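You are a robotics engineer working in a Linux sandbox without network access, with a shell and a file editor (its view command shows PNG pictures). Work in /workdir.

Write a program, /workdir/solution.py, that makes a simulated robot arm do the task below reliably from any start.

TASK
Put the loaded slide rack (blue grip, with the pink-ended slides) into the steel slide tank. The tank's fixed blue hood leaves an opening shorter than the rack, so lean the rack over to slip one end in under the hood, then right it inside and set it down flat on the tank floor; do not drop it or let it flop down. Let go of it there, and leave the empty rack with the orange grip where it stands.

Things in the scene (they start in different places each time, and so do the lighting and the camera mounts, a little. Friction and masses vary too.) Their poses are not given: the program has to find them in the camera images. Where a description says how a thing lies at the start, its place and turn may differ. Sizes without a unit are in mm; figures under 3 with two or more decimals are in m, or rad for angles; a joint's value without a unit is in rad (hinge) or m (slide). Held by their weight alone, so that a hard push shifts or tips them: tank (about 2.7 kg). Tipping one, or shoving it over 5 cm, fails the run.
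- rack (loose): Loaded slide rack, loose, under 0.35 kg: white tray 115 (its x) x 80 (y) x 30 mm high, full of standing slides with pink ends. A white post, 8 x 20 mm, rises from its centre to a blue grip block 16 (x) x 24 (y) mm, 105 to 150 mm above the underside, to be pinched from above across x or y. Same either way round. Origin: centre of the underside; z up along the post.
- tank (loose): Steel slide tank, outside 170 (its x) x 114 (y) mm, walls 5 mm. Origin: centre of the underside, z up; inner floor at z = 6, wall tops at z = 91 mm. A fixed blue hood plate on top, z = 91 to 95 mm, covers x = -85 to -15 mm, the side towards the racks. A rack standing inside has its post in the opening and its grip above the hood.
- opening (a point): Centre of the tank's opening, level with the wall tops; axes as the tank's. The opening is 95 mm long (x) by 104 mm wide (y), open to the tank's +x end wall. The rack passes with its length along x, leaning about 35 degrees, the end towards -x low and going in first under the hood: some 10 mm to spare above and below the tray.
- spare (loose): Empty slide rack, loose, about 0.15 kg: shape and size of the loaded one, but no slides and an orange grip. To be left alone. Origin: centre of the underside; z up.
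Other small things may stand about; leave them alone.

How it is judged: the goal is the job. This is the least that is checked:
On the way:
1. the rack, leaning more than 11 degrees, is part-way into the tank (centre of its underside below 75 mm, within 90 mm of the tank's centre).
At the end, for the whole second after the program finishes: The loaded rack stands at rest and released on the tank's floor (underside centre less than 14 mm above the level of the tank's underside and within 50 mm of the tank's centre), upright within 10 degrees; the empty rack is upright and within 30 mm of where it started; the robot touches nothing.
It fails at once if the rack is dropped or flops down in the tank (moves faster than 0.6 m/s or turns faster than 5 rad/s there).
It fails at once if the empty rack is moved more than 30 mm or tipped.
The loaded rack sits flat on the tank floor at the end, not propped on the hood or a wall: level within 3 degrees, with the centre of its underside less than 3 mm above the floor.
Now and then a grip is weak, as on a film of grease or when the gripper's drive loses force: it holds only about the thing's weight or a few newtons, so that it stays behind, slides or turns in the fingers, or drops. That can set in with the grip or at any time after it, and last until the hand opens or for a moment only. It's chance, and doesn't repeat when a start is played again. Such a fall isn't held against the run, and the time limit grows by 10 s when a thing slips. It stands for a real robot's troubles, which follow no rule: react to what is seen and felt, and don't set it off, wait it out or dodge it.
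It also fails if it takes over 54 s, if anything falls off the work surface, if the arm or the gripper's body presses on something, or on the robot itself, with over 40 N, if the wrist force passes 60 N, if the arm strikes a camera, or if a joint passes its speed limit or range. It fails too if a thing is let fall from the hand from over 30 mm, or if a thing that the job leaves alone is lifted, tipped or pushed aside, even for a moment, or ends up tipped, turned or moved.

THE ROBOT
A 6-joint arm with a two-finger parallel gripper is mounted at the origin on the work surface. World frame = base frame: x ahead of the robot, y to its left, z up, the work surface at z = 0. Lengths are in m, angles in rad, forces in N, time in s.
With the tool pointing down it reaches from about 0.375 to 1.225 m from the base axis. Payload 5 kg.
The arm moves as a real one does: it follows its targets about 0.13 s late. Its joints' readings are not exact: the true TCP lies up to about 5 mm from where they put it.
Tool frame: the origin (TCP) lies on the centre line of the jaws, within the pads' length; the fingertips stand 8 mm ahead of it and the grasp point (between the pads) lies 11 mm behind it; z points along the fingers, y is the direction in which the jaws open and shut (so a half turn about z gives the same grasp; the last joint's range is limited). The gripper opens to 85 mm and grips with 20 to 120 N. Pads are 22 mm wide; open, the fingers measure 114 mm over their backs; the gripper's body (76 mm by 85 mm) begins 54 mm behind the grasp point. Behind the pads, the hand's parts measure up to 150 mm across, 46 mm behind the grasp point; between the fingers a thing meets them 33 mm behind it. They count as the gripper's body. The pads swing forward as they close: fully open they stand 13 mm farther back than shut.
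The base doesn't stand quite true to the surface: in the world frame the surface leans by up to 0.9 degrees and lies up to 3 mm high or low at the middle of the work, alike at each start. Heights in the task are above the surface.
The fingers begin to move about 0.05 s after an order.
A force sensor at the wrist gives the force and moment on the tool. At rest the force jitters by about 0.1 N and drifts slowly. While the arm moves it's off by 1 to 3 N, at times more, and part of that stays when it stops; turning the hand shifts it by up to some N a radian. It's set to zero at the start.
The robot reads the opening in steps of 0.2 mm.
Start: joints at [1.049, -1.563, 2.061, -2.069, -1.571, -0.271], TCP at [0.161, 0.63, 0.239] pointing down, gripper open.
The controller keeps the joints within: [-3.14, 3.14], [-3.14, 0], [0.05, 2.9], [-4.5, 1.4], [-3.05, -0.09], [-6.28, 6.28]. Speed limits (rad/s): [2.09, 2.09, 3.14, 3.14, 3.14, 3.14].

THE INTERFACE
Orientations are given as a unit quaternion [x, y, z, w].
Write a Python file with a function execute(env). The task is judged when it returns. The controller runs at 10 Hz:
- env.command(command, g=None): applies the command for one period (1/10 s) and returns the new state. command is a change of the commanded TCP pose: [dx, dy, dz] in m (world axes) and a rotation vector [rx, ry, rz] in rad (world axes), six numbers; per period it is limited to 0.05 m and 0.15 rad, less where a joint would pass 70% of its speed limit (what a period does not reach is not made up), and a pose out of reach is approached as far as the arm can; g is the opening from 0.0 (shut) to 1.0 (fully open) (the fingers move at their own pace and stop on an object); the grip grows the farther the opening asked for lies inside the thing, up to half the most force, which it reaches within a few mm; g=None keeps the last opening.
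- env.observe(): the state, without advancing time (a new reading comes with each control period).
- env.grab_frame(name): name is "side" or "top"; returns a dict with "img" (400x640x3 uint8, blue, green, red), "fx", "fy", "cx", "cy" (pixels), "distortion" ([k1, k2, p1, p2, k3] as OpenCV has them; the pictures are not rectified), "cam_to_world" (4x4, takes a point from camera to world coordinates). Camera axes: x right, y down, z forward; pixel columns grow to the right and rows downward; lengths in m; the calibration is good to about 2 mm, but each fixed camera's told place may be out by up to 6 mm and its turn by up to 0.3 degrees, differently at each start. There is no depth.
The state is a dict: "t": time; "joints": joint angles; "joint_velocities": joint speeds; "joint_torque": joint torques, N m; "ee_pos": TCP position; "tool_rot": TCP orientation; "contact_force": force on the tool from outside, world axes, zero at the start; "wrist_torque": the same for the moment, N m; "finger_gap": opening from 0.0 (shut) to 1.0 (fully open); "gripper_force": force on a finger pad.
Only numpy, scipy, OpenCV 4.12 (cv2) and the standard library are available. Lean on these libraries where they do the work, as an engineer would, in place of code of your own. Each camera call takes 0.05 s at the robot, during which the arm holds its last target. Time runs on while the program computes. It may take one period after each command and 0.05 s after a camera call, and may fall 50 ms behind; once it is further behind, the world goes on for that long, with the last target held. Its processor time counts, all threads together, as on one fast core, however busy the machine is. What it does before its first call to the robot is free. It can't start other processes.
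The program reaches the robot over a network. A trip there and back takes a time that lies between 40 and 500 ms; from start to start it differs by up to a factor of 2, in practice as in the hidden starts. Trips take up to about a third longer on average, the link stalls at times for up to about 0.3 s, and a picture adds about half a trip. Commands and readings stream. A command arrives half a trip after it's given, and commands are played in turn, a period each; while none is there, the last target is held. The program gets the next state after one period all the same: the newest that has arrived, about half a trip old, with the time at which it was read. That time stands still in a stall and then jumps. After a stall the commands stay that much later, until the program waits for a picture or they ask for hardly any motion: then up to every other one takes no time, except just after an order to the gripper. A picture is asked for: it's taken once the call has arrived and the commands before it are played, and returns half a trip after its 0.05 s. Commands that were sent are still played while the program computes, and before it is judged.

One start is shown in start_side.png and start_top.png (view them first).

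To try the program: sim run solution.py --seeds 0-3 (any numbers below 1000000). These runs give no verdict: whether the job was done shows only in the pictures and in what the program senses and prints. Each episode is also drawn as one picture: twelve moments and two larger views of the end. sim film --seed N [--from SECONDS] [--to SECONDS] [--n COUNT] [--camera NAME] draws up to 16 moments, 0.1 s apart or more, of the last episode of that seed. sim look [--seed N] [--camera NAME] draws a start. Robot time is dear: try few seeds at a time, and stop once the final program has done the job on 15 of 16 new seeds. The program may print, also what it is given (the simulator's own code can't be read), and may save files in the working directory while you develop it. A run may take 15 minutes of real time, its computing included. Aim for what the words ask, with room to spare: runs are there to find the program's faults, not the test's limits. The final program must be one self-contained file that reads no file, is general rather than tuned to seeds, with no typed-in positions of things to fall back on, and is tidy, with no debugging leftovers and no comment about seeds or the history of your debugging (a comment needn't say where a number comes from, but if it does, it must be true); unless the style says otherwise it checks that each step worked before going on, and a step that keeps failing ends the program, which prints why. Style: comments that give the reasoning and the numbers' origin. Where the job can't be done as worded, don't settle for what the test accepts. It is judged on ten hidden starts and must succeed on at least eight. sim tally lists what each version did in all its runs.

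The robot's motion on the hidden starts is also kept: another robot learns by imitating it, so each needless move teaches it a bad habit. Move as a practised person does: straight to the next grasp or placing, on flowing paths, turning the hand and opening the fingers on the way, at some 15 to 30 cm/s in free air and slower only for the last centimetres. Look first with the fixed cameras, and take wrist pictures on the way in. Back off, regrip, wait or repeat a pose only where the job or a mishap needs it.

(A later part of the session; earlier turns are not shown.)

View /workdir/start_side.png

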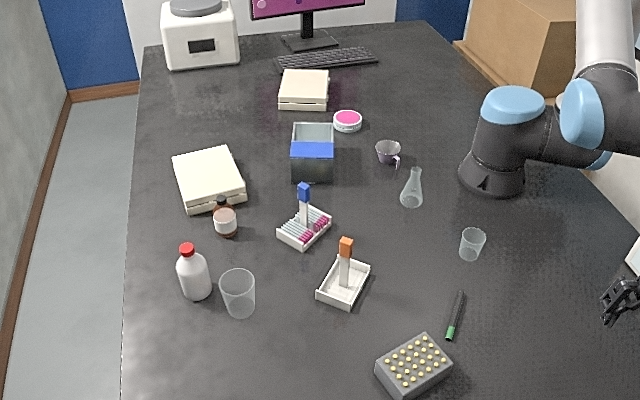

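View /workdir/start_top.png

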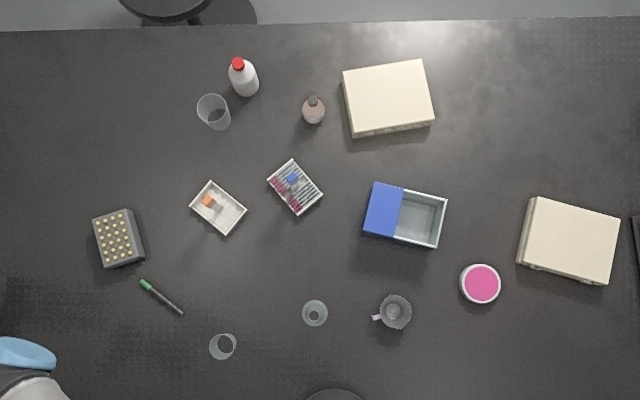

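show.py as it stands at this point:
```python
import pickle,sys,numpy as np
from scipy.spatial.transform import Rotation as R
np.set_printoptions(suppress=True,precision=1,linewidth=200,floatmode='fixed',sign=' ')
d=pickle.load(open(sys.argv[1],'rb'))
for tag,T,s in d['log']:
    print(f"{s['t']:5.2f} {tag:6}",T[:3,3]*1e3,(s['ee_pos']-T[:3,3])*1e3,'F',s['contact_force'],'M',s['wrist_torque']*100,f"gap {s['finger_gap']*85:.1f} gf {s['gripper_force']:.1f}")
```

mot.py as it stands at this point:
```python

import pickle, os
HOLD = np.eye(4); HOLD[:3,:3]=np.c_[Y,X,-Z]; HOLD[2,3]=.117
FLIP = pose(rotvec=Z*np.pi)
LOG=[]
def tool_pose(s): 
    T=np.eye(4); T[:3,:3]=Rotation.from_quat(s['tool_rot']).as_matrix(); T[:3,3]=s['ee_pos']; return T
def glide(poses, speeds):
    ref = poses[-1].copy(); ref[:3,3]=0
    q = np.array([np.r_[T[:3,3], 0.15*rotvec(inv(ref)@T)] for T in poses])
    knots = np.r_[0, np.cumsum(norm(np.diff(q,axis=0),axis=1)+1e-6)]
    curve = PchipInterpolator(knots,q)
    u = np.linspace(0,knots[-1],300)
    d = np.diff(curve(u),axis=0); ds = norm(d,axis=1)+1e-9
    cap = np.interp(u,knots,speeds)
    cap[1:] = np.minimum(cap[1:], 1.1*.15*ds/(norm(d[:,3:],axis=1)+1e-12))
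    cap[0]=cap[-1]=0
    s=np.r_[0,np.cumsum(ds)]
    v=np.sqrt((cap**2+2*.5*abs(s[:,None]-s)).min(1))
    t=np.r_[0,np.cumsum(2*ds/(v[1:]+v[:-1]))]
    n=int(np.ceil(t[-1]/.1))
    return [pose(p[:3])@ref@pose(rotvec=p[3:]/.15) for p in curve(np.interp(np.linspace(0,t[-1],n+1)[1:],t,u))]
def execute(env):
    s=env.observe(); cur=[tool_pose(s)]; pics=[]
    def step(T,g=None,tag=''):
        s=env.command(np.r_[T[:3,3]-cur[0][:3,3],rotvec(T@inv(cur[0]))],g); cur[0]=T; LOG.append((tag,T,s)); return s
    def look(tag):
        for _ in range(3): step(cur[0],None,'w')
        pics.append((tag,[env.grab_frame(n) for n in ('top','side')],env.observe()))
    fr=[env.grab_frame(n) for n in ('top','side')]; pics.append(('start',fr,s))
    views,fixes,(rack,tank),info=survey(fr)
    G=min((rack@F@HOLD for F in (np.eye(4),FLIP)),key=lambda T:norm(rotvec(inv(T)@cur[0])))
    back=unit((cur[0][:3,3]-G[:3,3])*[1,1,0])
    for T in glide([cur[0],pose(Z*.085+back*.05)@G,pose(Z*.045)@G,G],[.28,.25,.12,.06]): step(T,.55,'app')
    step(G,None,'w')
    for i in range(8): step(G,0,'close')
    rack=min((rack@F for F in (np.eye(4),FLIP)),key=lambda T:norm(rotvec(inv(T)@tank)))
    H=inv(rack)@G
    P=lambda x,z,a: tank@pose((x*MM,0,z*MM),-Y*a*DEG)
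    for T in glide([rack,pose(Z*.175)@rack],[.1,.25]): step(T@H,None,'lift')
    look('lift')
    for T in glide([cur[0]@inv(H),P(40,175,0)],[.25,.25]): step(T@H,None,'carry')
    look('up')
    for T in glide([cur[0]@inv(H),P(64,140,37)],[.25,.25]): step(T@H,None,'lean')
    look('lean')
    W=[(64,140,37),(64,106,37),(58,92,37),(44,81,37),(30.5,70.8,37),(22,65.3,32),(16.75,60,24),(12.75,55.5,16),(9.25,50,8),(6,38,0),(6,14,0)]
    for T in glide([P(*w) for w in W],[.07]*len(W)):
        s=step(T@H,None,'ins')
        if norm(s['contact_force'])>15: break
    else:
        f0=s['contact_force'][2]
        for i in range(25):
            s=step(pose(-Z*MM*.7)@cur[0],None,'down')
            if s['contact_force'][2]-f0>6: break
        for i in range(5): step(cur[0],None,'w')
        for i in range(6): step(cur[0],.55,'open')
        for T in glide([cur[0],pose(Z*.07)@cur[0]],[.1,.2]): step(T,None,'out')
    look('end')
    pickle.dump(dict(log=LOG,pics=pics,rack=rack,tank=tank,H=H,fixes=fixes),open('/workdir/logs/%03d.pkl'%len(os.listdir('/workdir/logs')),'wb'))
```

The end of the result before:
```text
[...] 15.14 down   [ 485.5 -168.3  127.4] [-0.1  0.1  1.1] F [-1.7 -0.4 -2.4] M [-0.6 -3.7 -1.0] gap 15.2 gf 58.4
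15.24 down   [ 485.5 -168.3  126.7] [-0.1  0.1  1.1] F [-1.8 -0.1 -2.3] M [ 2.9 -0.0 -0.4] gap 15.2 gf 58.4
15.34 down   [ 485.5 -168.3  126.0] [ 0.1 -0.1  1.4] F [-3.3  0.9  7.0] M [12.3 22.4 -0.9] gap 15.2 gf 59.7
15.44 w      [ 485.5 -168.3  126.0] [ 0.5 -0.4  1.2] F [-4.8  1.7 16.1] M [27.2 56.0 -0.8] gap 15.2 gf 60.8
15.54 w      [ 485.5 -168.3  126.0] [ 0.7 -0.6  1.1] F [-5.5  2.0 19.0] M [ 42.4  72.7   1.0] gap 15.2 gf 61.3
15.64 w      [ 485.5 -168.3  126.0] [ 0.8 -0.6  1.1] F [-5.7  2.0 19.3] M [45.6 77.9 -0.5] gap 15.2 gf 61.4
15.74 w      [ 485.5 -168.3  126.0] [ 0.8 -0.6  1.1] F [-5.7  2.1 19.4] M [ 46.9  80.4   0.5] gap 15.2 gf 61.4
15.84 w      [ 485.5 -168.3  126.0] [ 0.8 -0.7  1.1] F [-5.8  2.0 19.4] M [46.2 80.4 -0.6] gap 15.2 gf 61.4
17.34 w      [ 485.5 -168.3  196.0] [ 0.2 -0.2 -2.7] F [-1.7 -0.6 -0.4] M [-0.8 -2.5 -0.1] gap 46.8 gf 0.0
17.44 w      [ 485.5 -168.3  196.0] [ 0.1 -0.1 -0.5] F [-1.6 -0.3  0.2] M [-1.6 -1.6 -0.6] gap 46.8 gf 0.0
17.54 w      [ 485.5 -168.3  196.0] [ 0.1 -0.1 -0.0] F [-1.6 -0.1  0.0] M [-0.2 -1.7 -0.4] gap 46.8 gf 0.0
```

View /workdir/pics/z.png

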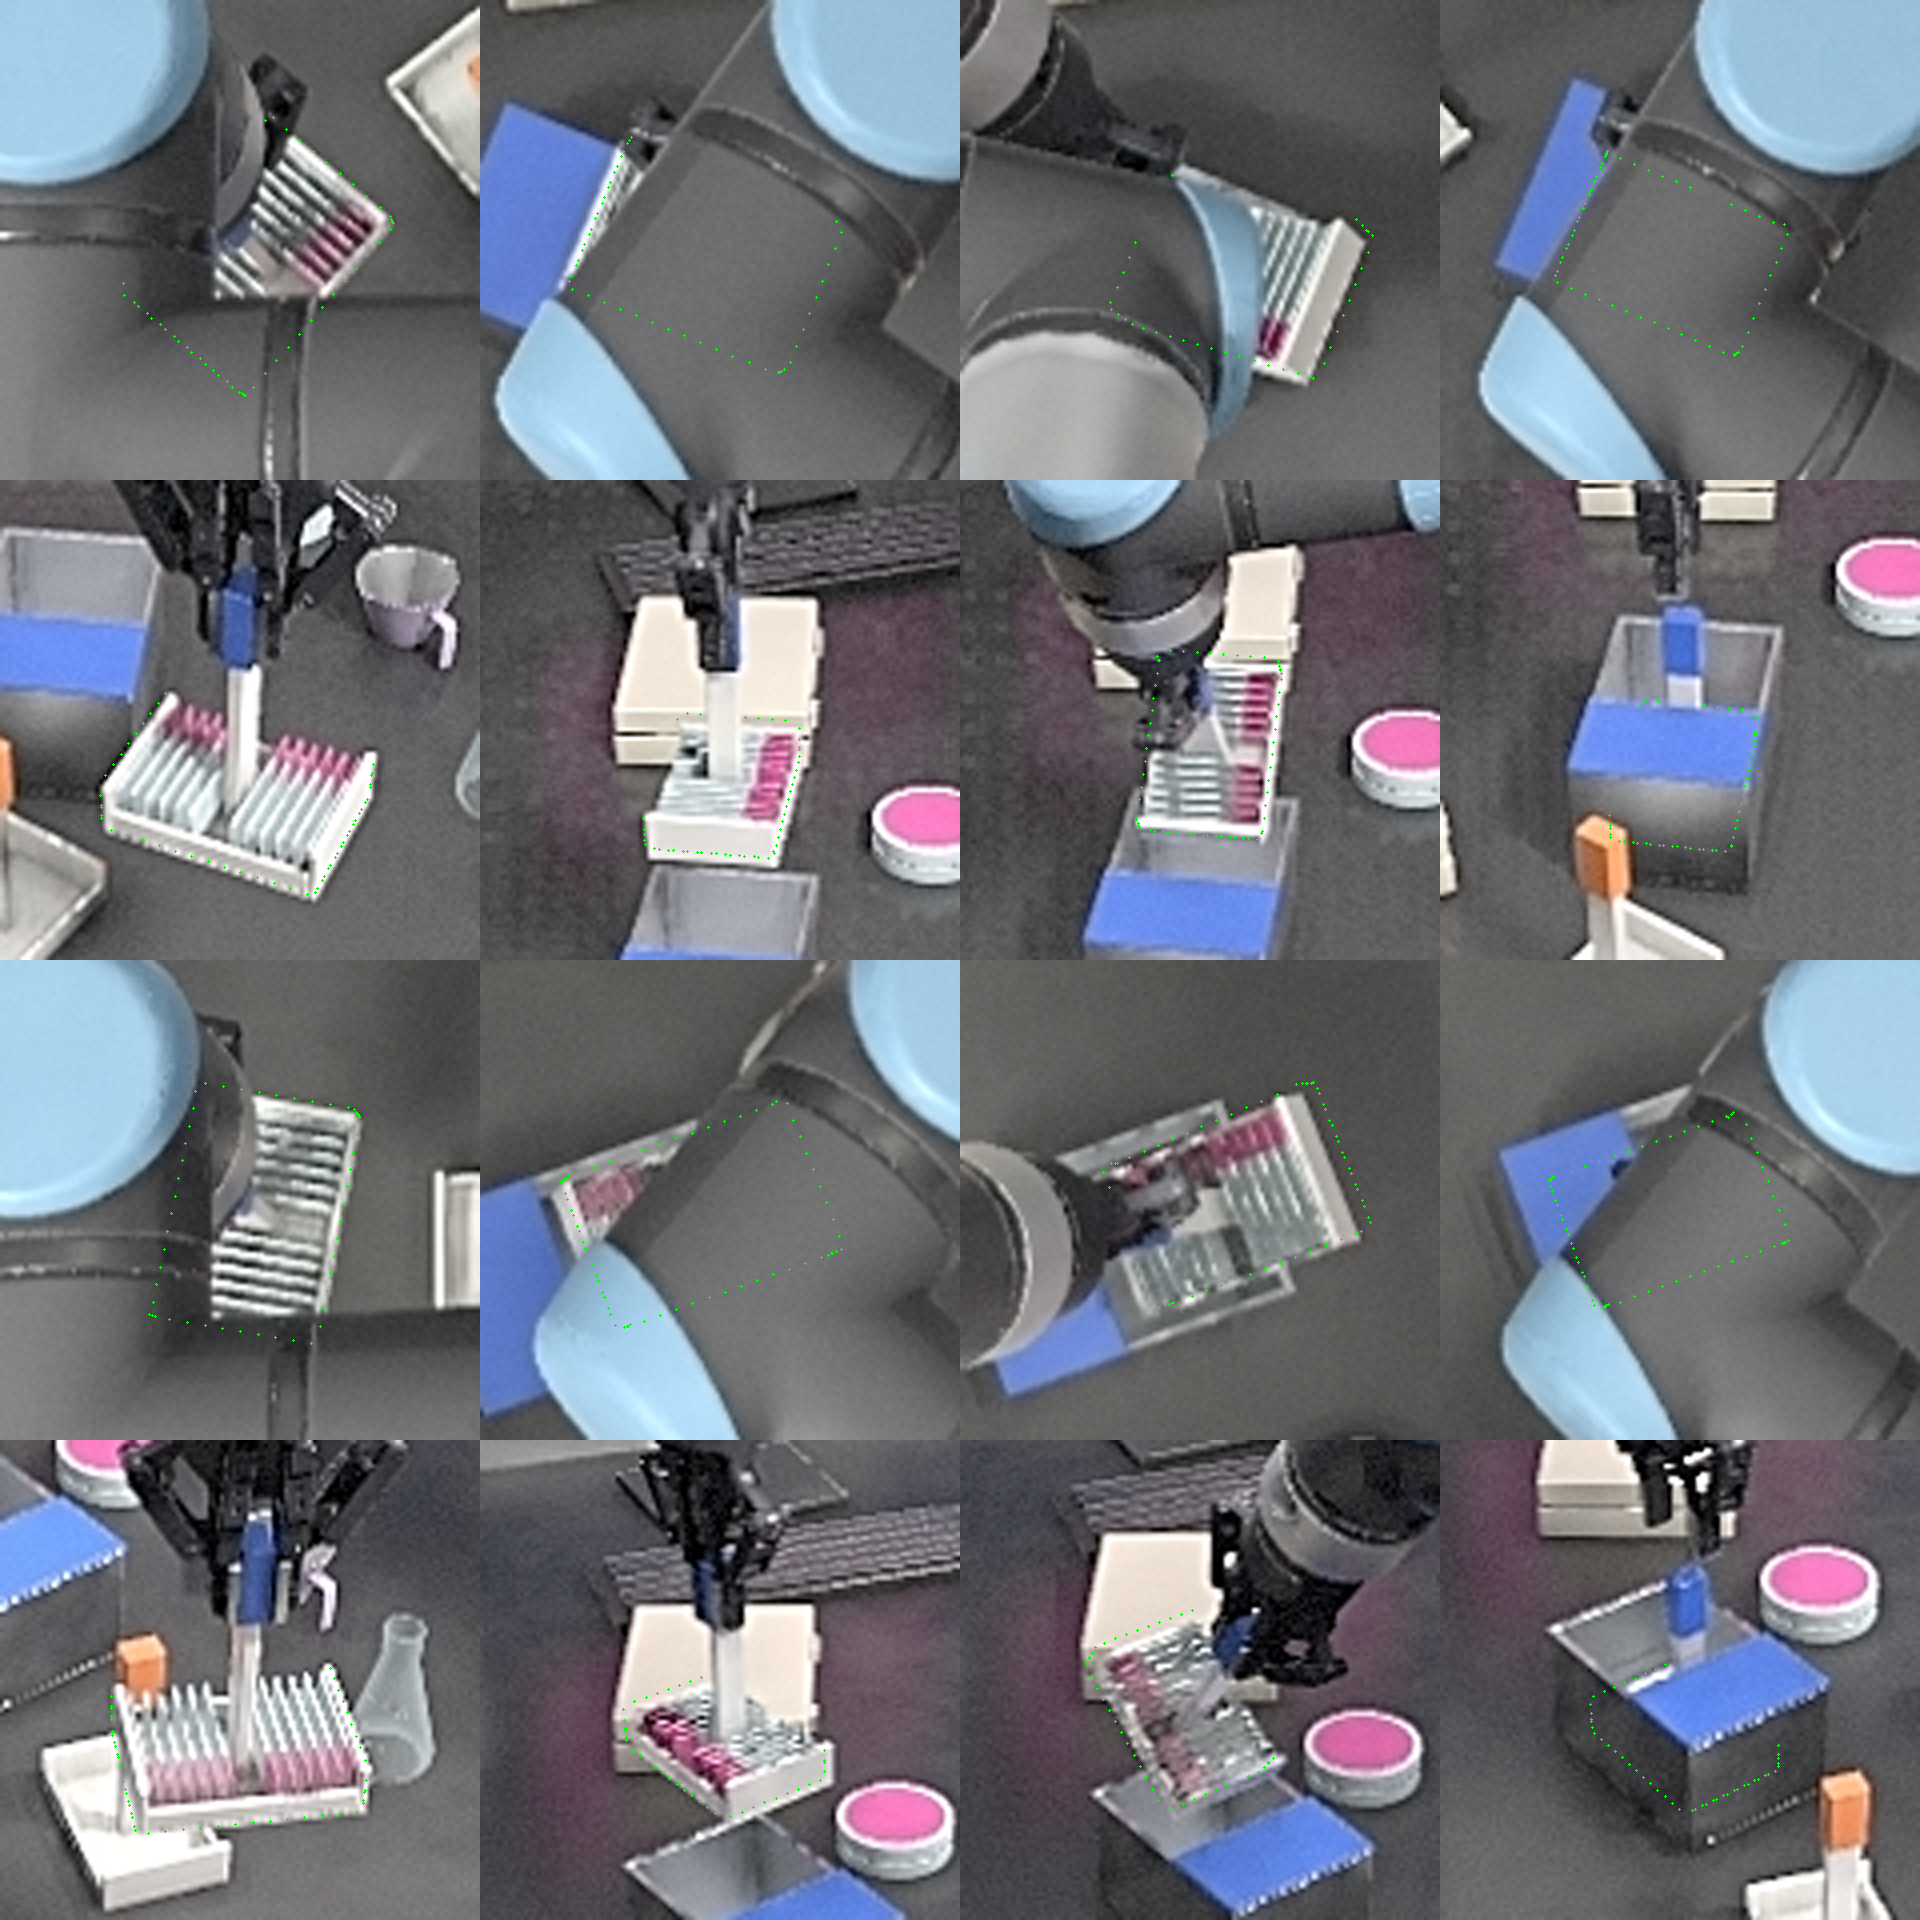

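```bash
cd /workdir; python3 - <<'E'
s=open('mot.py').read()
a=s.index("    for i in range(8): step(G,0,'close')"); b=s.index("    pickle.dump")
s=s[:a]+"""    for i in range(5): step(G,0,'close')
    for mm in (11,12,13,14,14.5,15,14):
        for i in range(3): step(G,mm/85,f'g{mm}')
    for i in range(14):
        s=step(pose(-Z*MM*.5)@cur[0],None,'down')
        if s['contact_force'][2]>45: break
    H=None
"""+s[b:]
open('try2.py','w').write(open('vis.py').read()+s)
E
sim run try2.py --seeds 2-2;  python3 show.py logs/002.pkl | grep -v app
```

```text
seed 2: ran (6.85 s, 0.09 s of it while the program computed)
  peaks (forces smoothed over 0.04 s; joint_speed as a share of its limit): {'wrist_N': 60.19, 'joint_speed': 0.26}
seed 2 drawn, picture: /workdir/pics/film_15_2.png
1 run
 3.43 w      [ 458.6  213.8  119.1] [-0.1  0.0  2.7] F [ 0.1  0.4 -0.3] M [ 0.2 -0.9 -0.3] gap 46.8 gf 0.0
 3.53 close  [ 458.6  213.8  119.1] [-0.1  0.0  0.5] F [ 0.4  0.0 -0.2] M [-0.5 -1.6 -0.1] gap 46.8 gf 0.0
 3.63 close  [ 458.6  213.8  119.1] [-0.0 -0.0  0.1] F [ 0.2  0.0  0.0] M [ 0.3 -2.2  0.2] gap 34.8 gf 0.0
 3.73 close  [ 458.6  213.8  119.1] [ 0.0  0.0  0.1] F [-0.4  0.4 -0.2] M [ 7.9 10.5 -1.8] gap 19.9 gf 0.1
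 3.83 close  [ 458.6  213.8  119.1] [ 0.1 -0.0  0.1] F [ 0.2  0.1  1.3] M [ 0.9 -7.7  1.2] gap 15.2 gf 58.8
 3.93 close  [ 458.6  213.8  119.1] [ 0.1  0.0  0.1] F [ 0.2  0.1  1.1] M [ 1.1 -5.5 -0.3] gap 15.2 gf 58.8
 4.03 g11    [ 458.6  213.8  119.1] [ 0.1  0.0  0.1] F [ 0.2  0.1  1.1] M [ 0.8 -6.6 -1.1] gap 15.2 gf 58.8
 4.13 g11    [ 458.6  213.8  119.1] [ 0.1  0.0  0.1] F [ 0.2  0.1  1.2] M [ 3.1 -6.5 -0.4] gap 15.2 gf 58.8
 4.23 g11    [ 458.6  213.8  119.1] [ 0.1  0.0  0.1] F [ 0.0  0.0  1.2] M [ 1.0 -6.5 -0.3] gap 15.2 gf 58.8
 4.33 g12    [ 458.6  213.8  119.1] [ 0.1  0.0  0.1] F [ 0.2  0.1  1.2] M [ 1.6 -6.4 -0.0] gap 15.2 gf 58.8
 4.43 g12    [ 458.6  213.8  119.1] [ 0.1  0.0  0.1] F [ 0.2  0.1  1.1] M [ 0.9 -7.6  0.1] gap 15.2 gf 58.8
 4.53 g12    [ 458.6  213.8  119.1] [ 0.1  0.0  0.1] F [ 0.2  0.1  1.2] M [ 0.8 -7.4  1.2] gap 15.2 gf 58.8
 4.63 g13    [ 458.6  213.8  119.1] [ 0.1  0.0  0.1] F [ 0.2  0.1  1.1] M [ 0.1 -6.9 -0.8] gap 15.2 gf 58.8
 4.73 g13    [ 458.6  213.8  119.1] [ 0.1  0.0  0.1] F [ 0.2  0.1  1.2] M [ 1.2 -5.8 -1.6] gap 15.2 gf 58.8
 4.83 g13    [ 458.6  213.8  119.1] [ 0.1  0.0  0.1] F [ 0.3  0.1  1.2] M [ 0.9 -5.5 -1.3] gap 15.2 gf 58.8
 4.93 g14    [ 458.6  213.8  119.1] [ 0.1  0.0  0.1] F [ 0.0 -0.1 -1.4] M [ 0.9 -1.4  0.9] gap 15.4 gf 31.3
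 5.03 g14    [ 458.6  213.8  119.1] [ 0.1  0.0  0.1] F [-0.3  0.2  1.2] M [ 2.0  1.6  0.6] gap 15.2 gf 57.6
 5.13 g14    [ 458.6  213.8  119.1] [ 0.1  0.0  0.1] F [-0.1  0.2  1.3] M [ 1.4 -0.5  0.1] gap 15.2 gf 57.6
 5.23 g14.5  [ 458.6  213.8  119.1] [ 0.1  0.0  0.1] F [-0.1  0.2  1.4] M [ 1.7 -0.6  0.2] gap 15.2 gf 57.6
 5.33 g14.5  [ 458.6  213.8  119.1] [ 0.1  0.0  0.1] F [-0.1  0.2  1.3] M [ 4.1  0.8  0.0] gap 15.2 gf 57.6
 5.43 g14.5  [ 458.6  213.8  119.1] [ 0.1  0.0  0.1] F [-0.1  0.2  1.4] M [ 3.7  1.4  1.2] gap 15.2 gf 57.6
 5.53 g15    [ 458.6  213.8  119.1] [ 0.1  0.0  0.1] F [-0.1  0.2  1.4] M [ 2.9 -0.9  0.6] gap 15.2 gf 57.6
 5.63 g15    [ 458.6  213.8  119.1] [ 0.1  0.0  0.1] F [-0.1  0.1  1.3] M [ 2.0 -0.2  0.2] gap 15.2 gf 56.5
 5.73 g15    [ 458.6  213.8  119.1] [ 0.1  0.0  0.1] F [-0.1  0.2  1.3] M [ 3.4 -1.8  0.5] gap 15.2 gf 56.5
 5.83 g14    [ 458.6  213.8  119.1] [ 0.1  0.0  0.1] F [-0.0  0.2  1.4] M [ 3.2 -2.0 -0.9] gap 15.2 gf 56.5
 5.93 g14    [ 458.6  213.8  119.1] [ 0.2  0.0  0.1] F [-0.1  0.2  1.4] M [ 3.0  0.2 -0.6] gap 15.2 gf 57.6
 6.03 g14    [ 458.6  213.8  119.1] [ 0.1  0.0  0.1] F [-0.1  0.3  1.4] M [ 2.7 -0.9  1.1] gap 15.2 gf 57.6
 6.13 down   [ 458.6  213.8  118.6] [ 0.1  0.0  0.6] F [-0.2  0.2  1.6] M [ 2.4  1.9  1.1] gap 15.2 gf 57.6
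 6.23 down   [ 458.6  213.8  118.1] [ 0.2  0.0  1.0] F [-2.4 -0.3  8.6] M [-10.0  72.3  -0.7] gap 15.2 gf 58.4
 6.33 down   [ 458.6  213.8  117.6] [ 0.6  0.1  1.5] F [-4.3 -0.4 16.8] M [-17.5 139.5  -2.3] gap 15.2 gf 59.6
 6.43 down   [ 458.6  213.8  117.1] [ 1.0  0.1  1.9] F [-6.3 -0.6 25.6] M [-25.2 212.1  -3.3] gap 15.2 gf 60.7
 6.53 down   [ 458.6  213.8  116.6] [ 1.4  0.2  2.3] F [-8.1 -0.9 34.3] M [-32.3 284.9  -4.9] gap 15.2 gf 61.8
 6.63 down   [ 458.6  213.8  116.1] [ 1.8  0.2  2.7] F [-10.7  -1.0  42.8] M [-39.3 356.3  -6.0] gap 15.2 gf 63.0
 6.73 down   [ 458.6  213.8  115.6] [ 2.2  0.2  3.1] F [-12.3  -1.0  51.5] M [-46.1 424.1  -7.3] gap 15.2 gf 64.1
```

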